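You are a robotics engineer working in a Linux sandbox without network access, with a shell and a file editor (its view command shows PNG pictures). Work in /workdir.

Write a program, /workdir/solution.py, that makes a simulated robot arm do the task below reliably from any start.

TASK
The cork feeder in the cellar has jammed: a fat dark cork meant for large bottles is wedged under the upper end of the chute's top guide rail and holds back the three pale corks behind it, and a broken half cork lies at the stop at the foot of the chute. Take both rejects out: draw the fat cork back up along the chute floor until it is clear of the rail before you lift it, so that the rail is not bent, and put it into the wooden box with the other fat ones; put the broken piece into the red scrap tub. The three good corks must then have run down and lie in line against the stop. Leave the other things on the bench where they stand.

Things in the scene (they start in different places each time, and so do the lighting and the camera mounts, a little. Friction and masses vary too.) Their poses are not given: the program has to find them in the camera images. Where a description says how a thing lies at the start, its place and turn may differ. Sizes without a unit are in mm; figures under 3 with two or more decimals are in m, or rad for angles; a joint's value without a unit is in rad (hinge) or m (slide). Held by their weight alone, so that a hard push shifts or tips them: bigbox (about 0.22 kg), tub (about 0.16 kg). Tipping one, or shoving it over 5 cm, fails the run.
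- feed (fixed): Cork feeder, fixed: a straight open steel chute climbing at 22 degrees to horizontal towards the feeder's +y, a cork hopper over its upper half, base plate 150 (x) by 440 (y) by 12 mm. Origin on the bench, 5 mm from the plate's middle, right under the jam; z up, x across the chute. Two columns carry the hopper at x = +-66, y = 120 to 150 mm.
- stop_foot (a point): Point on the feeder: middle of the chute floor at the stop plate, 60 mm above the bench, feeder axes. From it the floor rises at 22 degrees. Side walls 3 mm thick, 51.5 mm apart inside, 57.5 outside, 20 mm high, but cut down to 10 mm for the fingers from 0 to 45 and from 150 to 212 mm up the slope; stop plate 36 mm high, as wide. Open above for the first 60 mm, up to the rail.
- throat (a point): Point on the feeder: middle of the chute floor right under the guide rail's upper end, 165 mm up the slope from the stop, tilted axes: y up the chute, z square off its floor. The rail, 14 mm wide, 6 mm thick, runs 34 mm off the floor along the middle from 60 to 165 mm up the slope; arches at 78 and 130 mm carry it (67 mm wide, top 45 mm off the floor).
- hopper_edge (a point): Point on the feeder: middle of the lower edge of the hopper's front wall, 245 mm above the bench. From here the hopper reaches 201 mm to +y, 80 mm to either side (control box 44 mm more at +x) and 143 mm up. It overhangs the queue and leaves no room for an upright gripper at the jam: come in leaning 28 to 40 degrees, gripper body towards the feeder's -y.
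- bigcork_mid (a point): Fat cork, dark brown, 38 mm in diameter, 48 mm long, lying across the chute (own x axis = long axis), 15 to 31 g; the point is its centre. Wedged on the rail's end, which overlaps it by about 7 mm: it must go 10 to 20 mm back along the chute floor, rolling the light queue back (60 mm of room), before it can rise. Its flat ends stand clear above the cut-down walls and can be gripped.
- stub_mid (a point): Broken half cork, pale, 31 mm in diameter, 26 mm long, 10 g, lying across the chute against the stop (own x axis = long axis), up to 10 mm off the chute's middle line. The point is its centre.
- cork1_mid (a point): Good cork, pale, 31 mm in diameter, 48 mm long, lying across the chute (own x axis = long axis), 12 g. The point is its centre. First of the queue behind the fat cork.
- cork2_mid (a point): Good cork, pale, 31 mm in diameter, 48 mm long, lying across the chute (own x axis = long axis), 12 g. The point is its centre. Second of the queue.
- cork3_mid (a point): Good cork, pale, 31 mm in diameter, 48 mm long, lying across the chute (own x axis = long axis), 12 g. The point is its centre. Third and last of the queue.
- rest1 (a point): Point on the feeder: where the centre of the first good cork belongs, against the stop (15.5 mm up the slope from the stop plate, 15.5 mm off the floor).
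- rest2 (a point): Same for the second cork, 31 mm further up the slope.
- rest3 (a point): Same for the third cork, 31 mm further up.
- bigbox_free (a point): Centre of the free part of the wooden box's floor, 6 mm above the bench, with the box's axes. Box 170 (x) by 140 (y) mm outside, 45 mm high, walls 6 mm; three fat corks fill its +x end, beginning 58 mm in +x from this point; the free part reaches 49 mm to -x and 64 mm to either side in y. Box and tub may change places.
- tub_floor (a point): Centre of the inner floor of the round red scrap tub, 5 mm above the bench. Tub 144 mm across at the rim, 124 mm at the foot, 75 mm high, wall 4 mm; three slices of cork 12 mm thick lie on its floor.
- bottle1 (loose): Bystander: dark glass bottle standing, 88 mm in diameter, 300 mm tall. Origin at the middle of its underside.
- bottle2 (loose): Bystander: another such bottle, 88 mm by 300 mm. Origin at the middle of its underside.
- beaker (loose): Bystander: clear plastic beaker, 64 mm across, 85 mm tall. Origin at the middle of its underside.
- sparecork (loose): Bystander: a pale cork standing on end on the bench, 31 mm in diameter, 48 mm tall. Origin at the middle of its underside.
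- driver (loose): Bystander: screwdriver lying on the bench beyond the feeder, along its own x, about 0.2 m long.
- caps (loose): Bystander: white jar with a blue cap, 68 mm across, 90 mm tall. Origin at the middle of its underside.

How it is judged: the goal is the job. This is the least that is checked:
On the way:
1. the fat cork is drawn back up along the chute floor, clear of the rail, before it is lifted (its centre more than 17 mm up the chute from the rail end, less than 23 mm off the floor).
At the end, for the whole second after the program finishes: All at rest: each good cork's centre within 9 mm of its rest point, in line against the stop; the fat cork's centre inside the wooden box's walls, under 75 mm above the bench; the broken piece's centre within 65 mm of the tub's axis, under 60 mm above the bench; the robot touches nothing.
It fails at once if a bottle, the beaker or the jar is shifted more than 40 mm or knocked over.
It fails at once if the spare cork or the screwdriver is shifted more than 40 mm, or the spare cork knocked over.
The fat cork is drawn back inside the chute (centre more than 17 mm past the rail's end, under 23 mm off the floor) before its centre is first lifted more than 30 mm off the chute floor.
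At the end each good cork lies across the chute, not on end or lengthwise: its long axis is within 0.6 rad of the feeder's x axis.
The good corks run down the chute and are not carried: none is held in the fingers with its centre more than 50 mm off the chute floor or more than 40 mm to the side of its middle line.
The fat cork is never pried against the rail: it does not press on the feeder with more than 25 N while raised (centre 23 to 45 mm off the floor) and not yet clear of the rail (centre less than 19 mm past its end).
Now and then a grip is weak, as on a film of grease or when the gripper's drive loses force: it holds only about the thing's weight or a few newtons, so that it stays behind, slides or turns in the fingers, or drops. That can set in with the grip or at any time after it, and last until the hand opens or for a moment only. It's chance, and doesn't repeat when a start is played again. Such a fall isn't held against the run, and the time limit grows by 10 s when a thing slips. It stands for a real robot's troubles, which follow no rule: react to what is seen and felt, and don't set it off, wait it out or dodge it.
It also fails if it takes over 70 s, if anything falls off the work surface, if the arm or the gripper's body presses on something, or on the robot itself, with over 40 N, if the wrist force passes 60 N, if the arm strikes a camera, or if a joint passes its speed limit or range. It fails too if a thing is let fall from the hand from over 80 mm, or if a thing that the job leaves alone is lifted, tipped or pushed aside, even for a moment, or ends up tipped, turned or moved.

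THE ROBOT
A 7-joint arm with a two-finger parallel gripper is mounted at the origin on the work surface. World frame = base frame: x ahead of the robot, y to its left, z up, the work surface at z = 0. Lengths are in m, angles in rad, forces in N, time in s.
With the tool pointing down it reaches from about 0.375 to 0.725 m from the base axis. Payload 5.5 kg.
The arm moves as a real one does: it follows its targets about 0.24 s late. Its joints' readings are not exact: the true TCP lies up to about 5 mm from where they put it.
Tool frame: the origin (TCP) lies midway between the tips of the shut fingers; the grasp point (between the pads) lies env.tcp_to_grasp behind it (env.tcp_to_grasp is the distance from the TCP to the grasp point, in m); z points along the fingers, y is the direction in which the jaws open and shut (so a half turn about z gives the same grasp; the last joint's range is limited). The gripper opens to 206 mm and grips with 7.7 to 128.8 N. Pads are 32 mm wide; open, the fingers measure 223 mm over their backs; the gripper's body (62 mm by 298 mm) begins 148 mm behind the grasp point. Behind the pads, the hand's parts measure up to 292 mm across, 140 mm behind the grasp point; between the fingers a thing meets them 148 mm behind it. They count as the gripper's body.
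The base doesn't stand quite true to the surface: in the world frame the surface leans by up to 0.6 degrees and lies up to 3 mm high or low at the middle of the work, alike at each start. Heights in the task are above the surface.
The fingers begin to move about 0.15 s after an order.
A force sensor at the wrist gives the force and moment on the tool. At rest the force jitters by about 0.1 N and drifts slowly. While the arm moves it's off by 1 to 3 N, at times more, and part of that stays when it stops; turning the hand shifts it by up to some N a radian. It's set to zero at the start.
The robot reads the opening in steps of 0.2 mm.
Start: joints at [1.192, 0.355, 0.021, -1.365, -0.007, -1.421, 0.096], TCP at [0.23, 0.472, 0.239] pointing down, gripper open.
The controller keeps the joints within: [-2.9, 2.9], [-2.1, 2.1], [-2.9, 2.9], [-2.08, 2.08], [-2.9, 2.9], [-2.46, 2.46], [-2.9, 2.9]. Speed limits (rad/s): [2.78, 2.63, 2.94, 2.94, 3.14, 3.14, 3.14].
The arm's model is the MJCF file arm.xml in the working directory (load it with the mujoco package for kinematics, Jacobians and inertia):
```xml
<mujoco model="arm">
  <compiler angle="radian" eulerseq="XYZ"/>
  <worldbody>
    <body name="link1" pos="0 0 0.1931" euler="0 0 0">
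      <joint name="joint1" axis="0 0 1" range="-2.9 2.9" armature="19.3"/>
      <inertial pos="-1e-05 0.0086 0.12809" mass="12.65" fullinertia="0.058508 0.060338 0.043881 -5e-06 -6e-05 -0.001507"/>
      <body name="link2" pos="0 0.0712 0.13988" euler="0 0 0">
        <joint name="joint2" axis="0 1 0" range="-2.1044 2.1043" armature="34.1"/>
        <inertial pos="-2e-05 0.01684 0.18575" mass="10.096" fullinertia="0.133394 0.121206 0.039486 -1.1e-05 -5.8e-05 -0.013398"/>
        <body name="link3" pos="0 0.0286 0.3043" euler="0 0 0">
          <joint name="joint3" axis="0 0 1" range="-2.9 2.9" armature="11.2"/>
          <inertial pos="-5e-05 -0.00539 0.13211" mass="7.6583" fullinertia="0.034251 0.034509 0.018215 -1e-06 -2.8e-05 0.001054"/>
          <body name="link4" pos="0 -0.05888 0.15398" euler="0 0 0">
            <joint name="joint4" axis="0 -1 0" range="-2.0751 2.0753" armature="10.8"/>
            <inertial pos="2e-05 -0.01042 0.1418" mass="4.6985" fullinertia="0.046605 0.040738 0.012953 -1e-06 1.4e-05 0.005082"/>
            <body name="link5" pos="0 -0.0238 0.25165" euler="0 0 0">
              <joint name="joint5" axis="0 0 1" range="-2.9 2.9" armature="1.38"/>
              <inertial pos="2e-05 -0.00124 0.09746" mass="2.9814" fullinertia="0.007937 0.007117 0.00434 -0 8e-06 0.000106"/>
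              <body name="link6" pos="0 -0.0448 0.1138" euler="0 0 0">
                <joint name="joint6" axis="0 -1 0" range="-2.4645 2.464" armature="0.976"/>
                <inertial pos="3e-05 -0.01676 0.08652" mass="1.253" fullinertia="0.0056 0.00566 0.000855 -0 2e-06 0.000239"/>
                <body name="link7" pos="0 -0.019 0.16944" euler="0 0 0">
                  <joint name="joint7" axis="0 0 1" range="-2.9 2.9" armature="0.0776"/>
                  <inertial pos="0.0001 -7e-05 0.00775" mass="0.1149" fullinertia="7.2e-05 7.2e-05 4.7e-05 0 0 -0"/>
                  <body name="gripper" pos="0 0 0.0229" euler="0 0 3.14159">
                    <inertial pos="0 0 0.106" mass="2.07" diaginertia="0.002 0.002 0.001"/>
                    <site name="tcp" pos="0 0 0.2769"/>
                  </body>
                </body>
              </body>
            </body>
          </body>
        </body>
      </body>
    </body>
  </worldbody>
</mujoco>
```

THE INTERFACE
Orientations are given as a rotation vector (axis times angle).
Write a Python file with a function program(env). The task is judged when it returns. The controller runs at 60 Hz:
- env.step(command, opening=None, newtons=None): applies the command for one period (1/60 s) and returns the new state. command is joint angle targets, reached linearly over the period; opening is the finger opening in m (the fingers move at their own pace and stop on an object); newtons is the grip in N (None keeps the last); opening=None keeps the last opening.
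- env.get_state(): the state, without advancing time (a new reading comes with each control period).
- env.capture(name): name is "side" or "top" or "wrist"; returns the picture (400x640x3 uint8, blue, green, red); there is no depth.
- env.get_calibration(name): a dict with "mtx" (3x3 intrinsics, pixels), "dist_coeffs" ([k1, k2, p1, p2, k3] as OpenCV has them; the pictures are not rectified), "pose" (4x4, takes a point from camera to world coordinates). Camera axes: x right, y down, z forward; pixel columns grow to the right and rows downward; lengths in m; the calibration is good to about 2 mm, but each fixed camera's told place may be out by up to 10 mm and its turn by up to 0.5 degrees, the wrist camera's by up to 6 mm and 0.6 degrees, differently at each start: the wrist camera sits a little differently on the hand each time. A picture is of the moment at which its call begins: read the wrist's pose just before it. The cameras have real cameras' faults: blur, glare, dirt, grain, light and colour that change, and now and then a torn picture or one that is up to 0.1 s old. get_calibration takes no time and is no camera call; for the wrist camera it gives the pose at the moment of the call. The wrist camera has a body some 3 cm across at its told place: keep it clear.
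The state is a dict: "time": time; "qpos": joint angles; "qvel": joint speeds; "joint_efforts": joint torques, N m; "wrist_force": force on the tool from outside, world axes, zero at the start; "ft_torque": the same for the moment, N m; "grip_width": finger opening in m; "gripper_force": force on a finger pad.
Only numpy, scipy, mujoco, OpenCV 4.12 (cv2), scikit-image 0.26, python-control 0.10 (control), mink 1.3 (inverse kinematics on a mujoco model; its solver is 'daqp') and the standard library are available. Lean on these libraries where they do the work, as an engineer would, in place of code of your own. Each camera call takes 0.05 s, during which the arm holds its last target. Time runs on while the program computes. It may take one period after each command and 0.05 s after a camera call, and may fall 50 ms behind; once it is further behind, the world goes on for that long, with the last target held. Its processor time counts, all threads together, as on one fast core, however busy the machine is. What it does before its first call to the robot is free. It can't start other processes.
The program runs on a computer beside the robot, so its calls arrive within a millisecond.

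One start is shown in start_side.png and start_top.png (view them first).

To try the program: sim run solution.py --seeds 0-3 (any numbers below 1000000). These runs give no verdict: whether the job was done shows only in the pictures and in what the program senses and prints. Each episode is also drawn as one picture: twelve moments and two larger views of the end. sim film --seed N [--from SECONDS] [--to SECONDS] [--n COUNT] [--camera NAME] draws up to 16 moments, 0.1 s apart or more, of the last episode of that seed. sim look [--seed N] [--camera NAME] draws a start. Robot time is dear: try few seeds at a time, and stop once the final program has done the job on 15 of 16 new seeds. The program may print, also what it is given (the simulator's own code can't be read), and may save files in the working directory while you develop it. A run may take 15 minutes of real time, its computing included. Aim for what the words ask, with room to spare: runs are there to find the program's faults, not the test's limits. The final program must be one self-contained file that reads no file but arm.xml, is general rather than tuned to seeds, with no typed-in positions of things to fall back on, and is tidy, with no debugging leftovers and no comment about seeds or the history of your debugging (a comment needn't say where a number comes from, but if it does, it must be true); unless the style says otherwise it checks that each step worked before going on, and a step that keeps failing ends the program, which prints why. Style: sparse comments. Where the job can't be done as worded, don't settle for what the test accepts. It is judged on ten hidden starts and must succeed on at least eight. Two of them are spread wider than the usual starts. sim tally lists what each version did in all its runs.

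View /workdir/start_side.png

View /workdir/start_top.png

```bash
cd /workdir; ls -la; sim --help; sim run --help; sim look --help; sim film --help; nproc
```

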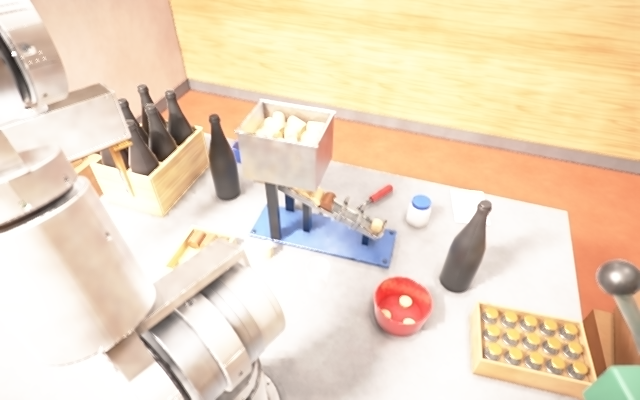

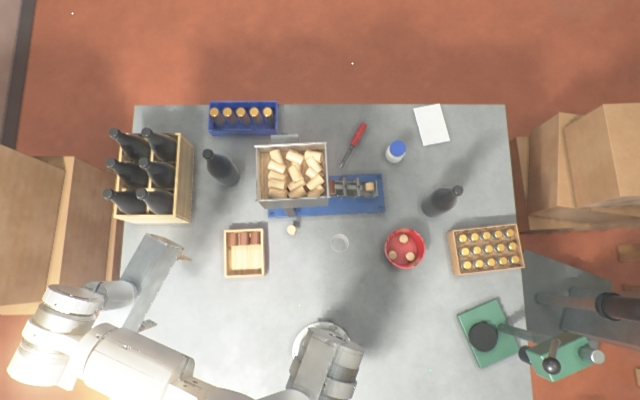

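```text
total 572
drwxr-xr-x  3 agent agent   4096 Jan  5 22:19 .
drwxr-xr-x 23 root  root    4096 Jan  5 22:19 ..
-rw-r--r--  1 agent agent   2423 Jan  1  1970 arm.xml
drwxr-xr-x  2 agent agent   4096 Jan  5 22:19 pics
-rw-r--r--  1 agent agent 266260 Jan  1  1970 start_side.png
-rw-r--r--  1 agent agent 296067 Jan  1  1970 start_top.png
usage: sim [-h] {run,look,film,tally} ...

positional arguments:
  {run,look,film,tally}

options:
  -h, --help            show this help message and exit
usage: sim run [-h] [--seeds SEEDS] [--film] program

positional arguments:
  program

options:
  -h, --help     show this help message and exit
  --seeds SEEDS
  --film
usage: sim look [-h] [--seed SEED] [--camera CAMERA]

options:
  -h, --help       show this help message and exit
  --seed SEED
  --camera CAMERA
usage: sim film [-h] [--seed SEED] [--from START] [--to STOP] [--n N]
                [--camera CAMERA]

options:
  -h, --help       show this help message and exit
  --seed SEED
  --from START
  --to STOP
  --n N
  --camera CAMERA
4
```

```bash
cd /workdir; ls -la . pics; sim tally; for s in 0 1 2 3 4 5 6 7; do sim look --seed $s --camera top; done; sim look --seed 0 --camera wrist; sim look --seed 0; ls pics
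```

```text
.:
total 572
drwxr-xr-x  3 agent agent   4096 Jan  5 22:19 .
drwxr-xr-x 23 root  root    4096 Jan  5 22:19 ..
-rw-r--r--  1 agent agent   2423 Jan  1  1970 arm.xml
drwxr-xr-x  2 agent agent   4096 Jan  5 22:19 pics
-rw-r--r--  1 agent agent 266260 Jan  1  1970 start_side.png
-rw-r--r--  1 agent agent 296067 Jan  1  1970 start_top.png

pics:
total 8
drwxr-xr-x 2 agent agent 4096 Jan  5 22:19 .
drwxr-xr-x 3 agent agent 4096 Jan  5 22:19 ..
no runs yet
picture: /workdir/pics/look_1.png
picture: /workdir/pics/look_2.png
picture: /workdir/pics/look_3.png
picture: /workdir/pics/look_4.png
picture: /workdir/pics/look_5.png
picture: /workdir/pics/look_6.png
picture: /workdir/pics/look_7.png
picture: /workdir/pics/look_8.png
picture: /workdir/pics/look_9.png
picture: /workdir/pics/look_10.png
look_1.png
look_10.png
look_2.png
look_3.png
look_4.png
look_5.png
look_6.png
look_7.png
look_8.png
look_9.png
```

```bash
cd /workdir; python -c "
import cv2,numpy as np
I=[cv2.imread(f'pics/look_{i}.png') for i in range(1,11)]
print([i.shape for i in I])
cv2.imwrite('m.png',np.vstack([np.hstack(I[k:k+3]) for k in (0,3,6)]))"
```

View /workdir/m.png

```text
[(400, 640, 3), (400, 640, 3), (400, 640, 3), (400, 640, 3), (400, 640, 3), (400, 640, 3), (400, 640, 3), (400, 640, 3), (400, 640, 3), (400, 640, 3)]
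```

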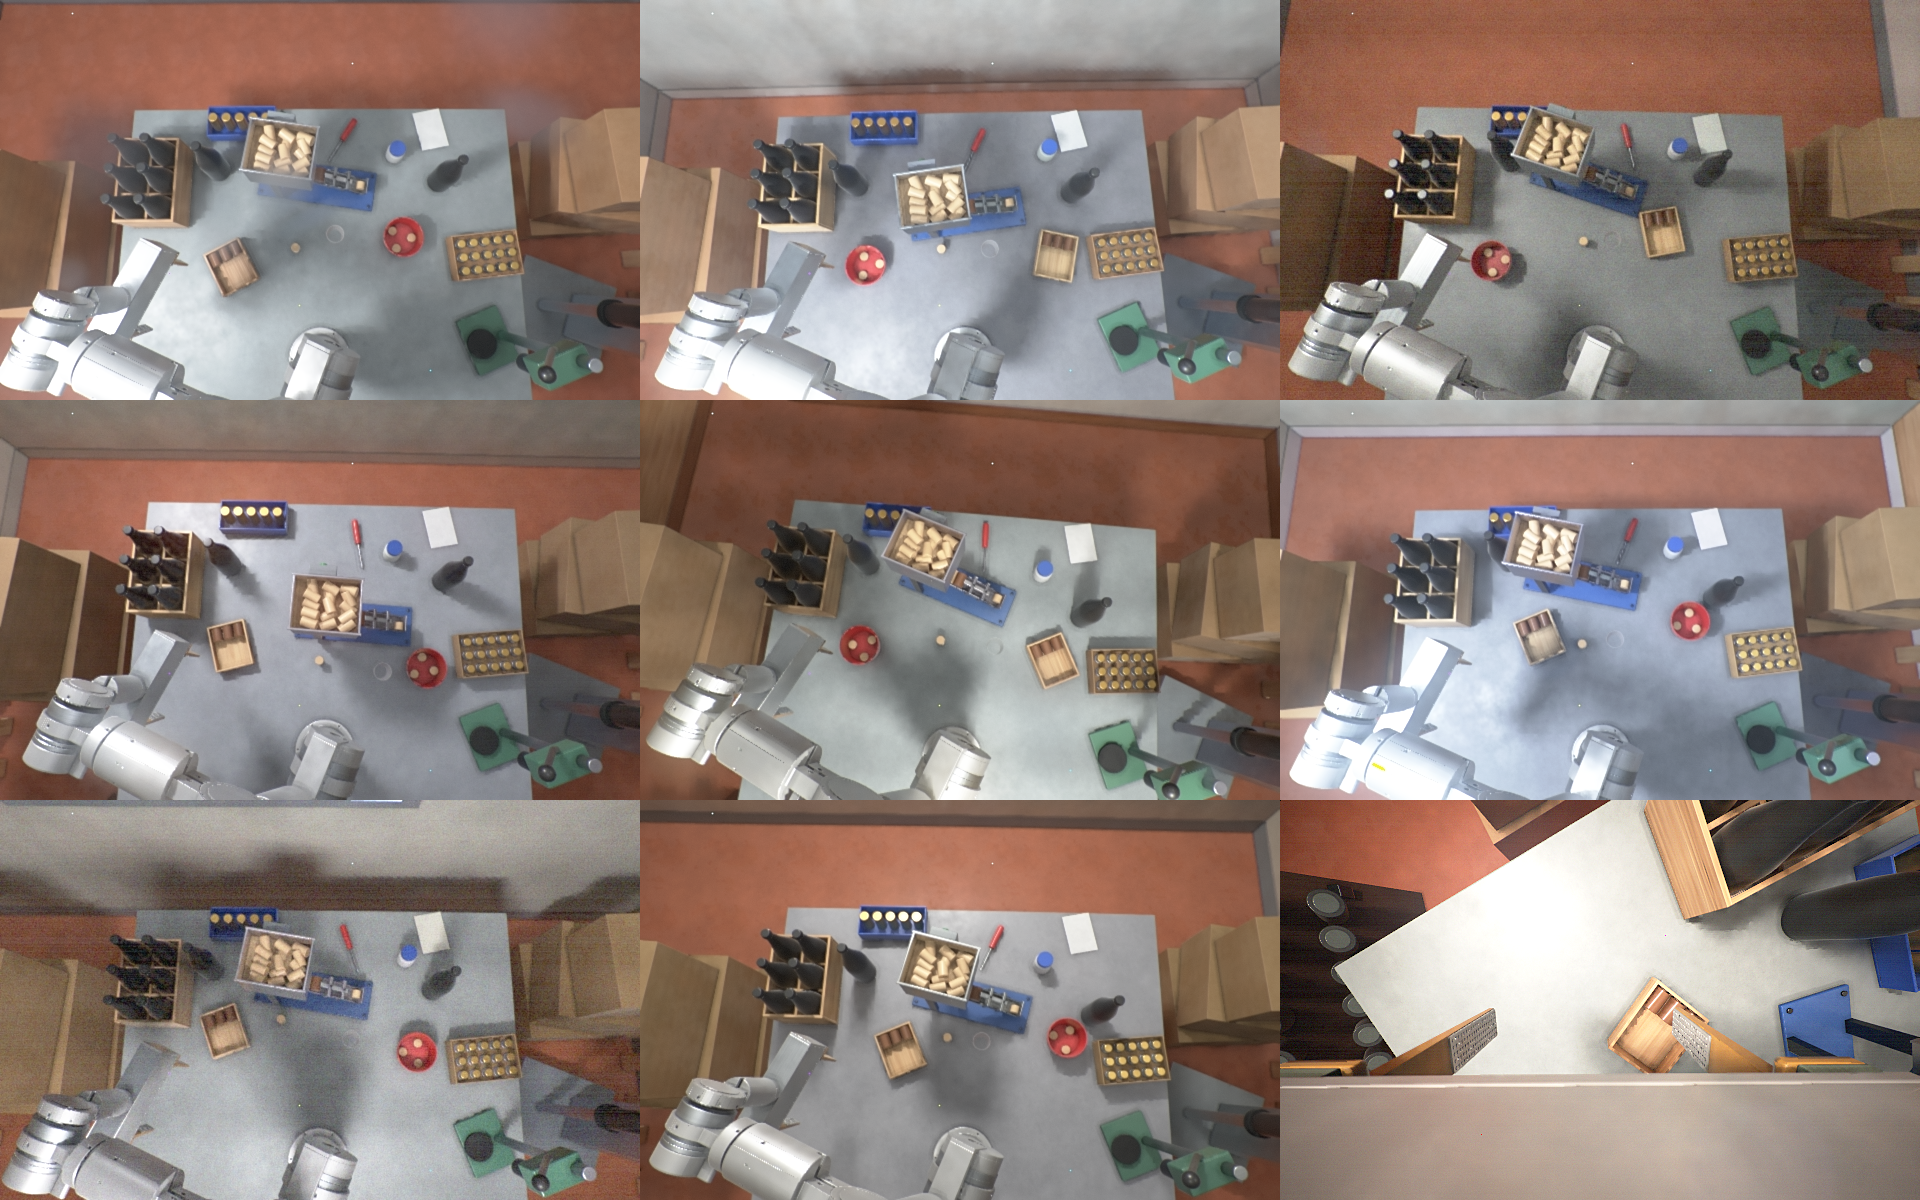

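```bash
cd /workdir; mkdir -p d; cat > probe0.py <<'E'
import numpy as np, pickle, os, time
def program(env):
    s=env.get_state(); print(s, env.tcp_to_grasp)
    D={'s':s}
    for n in ('top','side','wrist'):
        c=env.get_calibration(n); print(n,c)
        D[n]=(c,[env.capture(n) for _ in range(3)])
    pickle.dump(D,open('d/p0_%d.pkl'%int(time.time()*1000),'wb'))
E
sim run probe0.py --seeds 0-0; ls d
```

```text
seed 0: ran (1.75 s)
  peaks (forces smoothed over 0.04 s; joint_speed as a share of its limit): {'wrist_N': 0.03, 'joint_speed': 0.0}
  printed:
    {'time': 0.0, 'qpos': array([ 1.19148317,  0.35516581,  0.02128439, -1.36592446, -0.00733257,
           -1.42153679,  0.09552764]), 'qvel': array([-0.00061689, -0.00022604, -0.00052321, -0.00013075,  0.00032003,
            0.00125757,  0.00014367]), 'joint_efforts': array([ 1.31952628e-01, -7.31846950e+01, -3.49208930e+00,  2.87926855e+01,
           -2.14831941e+00, -2.73687706e-02,  5.88490196e-02]), 'wrist_force': array([0., 0., 0.]), 'ft_torque': array([-0.00189183, -0.0012237 , -0.00284561]), 'gripper_force': 0.0, 'grip_width': 0.20559} 0.0115
    top {'mtx': array([[391.65,   0.  , 327.07],
           [  0.  , 391.16, 201.83],
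           [  0.  ,   0.  ,   1.  ]]), 'dist_coeffs': array([-0.05285,  0.06207,  0.00023,  0.00036, -0.02104]), 'pose': array([[-0.01013886, -0.98134709,  0.19197679,  0.28527834],
           [-0.99994546,  0.00946913, -0.00440575, -0.02192438],
           [ 0.00250572, -0.19201099, -0.98138958,  1.46711497],
           [ 0.        ,  0.        ,  0.        ,  1.        ]])}
    side {'mtx': array([[405.6,   0. , 321.8],
           [  0. , 405.6, 213.4],
           [  0. ,   0. ,   1. ]]), 'dist_coeffs': array([0.028, 0.   , 0.   , 0.   , 0.   ]), 'pose': array([[ 0.30956055, -0.639393  ,  0.70381024, -0.26635083],
           [-0.95084986, -0.21401589,  0.2237895 , -0.28212859],
           [ 0.00753713, -0.73849427, -0.67421762,  0.92031312],
           [ 0.        ,  0.        ,  0.        ,  1.        ]])}
    wrist {'mtx': array([[225.63333333,   0.        , 316.        ],
           [  0.        , 241.16666667, 197.        ],
           [  0.        ,   0.        ,   1.        ]]), 'dist_coeffs': array([0., 0., 0., 0., 0.]), 'pose': array([[ 8.98349340e-01, -4.29657356e-01, -9.14495472e-02,
             2.77005096e-01],
           [-4.39281758e-01, -8.78674829e-01, -1.86981502e-01,
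             5.36187321e-01],
           [-1.64371947e-05,  2.08146827e-01, -9.78097591e-01,
             4.93954610e-01],
           [ 0.00000000e+00,  0.00000000e+00,  0.00000000e+00,
             1.00000000e+00]])}
1 run
p0_1799187932440.pkl
```

```bash
cd /workdir; cat > a.py <<'E'
import numpy as np,pickle,glob,mujoco,cv2
np.set_printoptions(precision=4,suppress=True)
D=pickle.load(open(glob.glob('d/p0*')[0],'rb'))
m=mujoco.MjModel.from_xml_path('arm.xml');d=mujoco.MjData(m)
d.qpos[:]=D['s']['qpos'];mujoco.mj_kinematics(m,d)
T=np.eye(4);T[:3,:3]=d.site_xmat[0].reshape(3,3);T[:3,3]=d.site_xpos[0]
print(T);print(np.linalg.inv(T)@D['wrist'][0]['pose']);print(d.xpos)
cv2.imwrite('m.png',np.vstack([cv2.resize(D['wrist'][1][0],None,fx=2.5,fy=2.5,interpolation=cv2.INTER_CUBIC),cv2.resize(D['top'][1][0][90:310,170:490],None,fx=5,fy=5,interpolation=cv2.INTER_CUBIC)]))
E
python a.py; ls pics
```

View /workdir/m.png

```text
[[ 0.4384  0.8988 -0.0005  0.2299]
 [ 0.8988 -0.4384 -0.0008  0.4715]
 [-0.001  -0.0001 -1.      0.2381]
 [ 0.      0.      0.      1.    ]]
[[-0.001  -0.9783 -0.2072  0.0785]
 [ 1.     -0.001  -0.0002  0.014 ]
 [-0.     -0.2072  0.9783 -0.2559]
 [ 0.      0.      0.      1.    ]]
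[[ 0.      0.      0.    ]
 [ 0.      0.      0.1931]
 [-0.0661  0.0264  0.333 ]
 [-0.0535  0.1353  0.6183]
 [ 0.0214  0.1643  0.7622]
 [ 0.1309  0.3889  0.7244]
 [ 0.2123  0.4786  0.7073]
 [ 0.2301  0.4718  0.5379]
 [ 0.2301  0.4718  0.515 ]]
look_1.png
look_10.png
look_2.png
look_3.png
look_4.png
look_5.png
look_6.png
look_7.png
look_8.png
look_9.png
```

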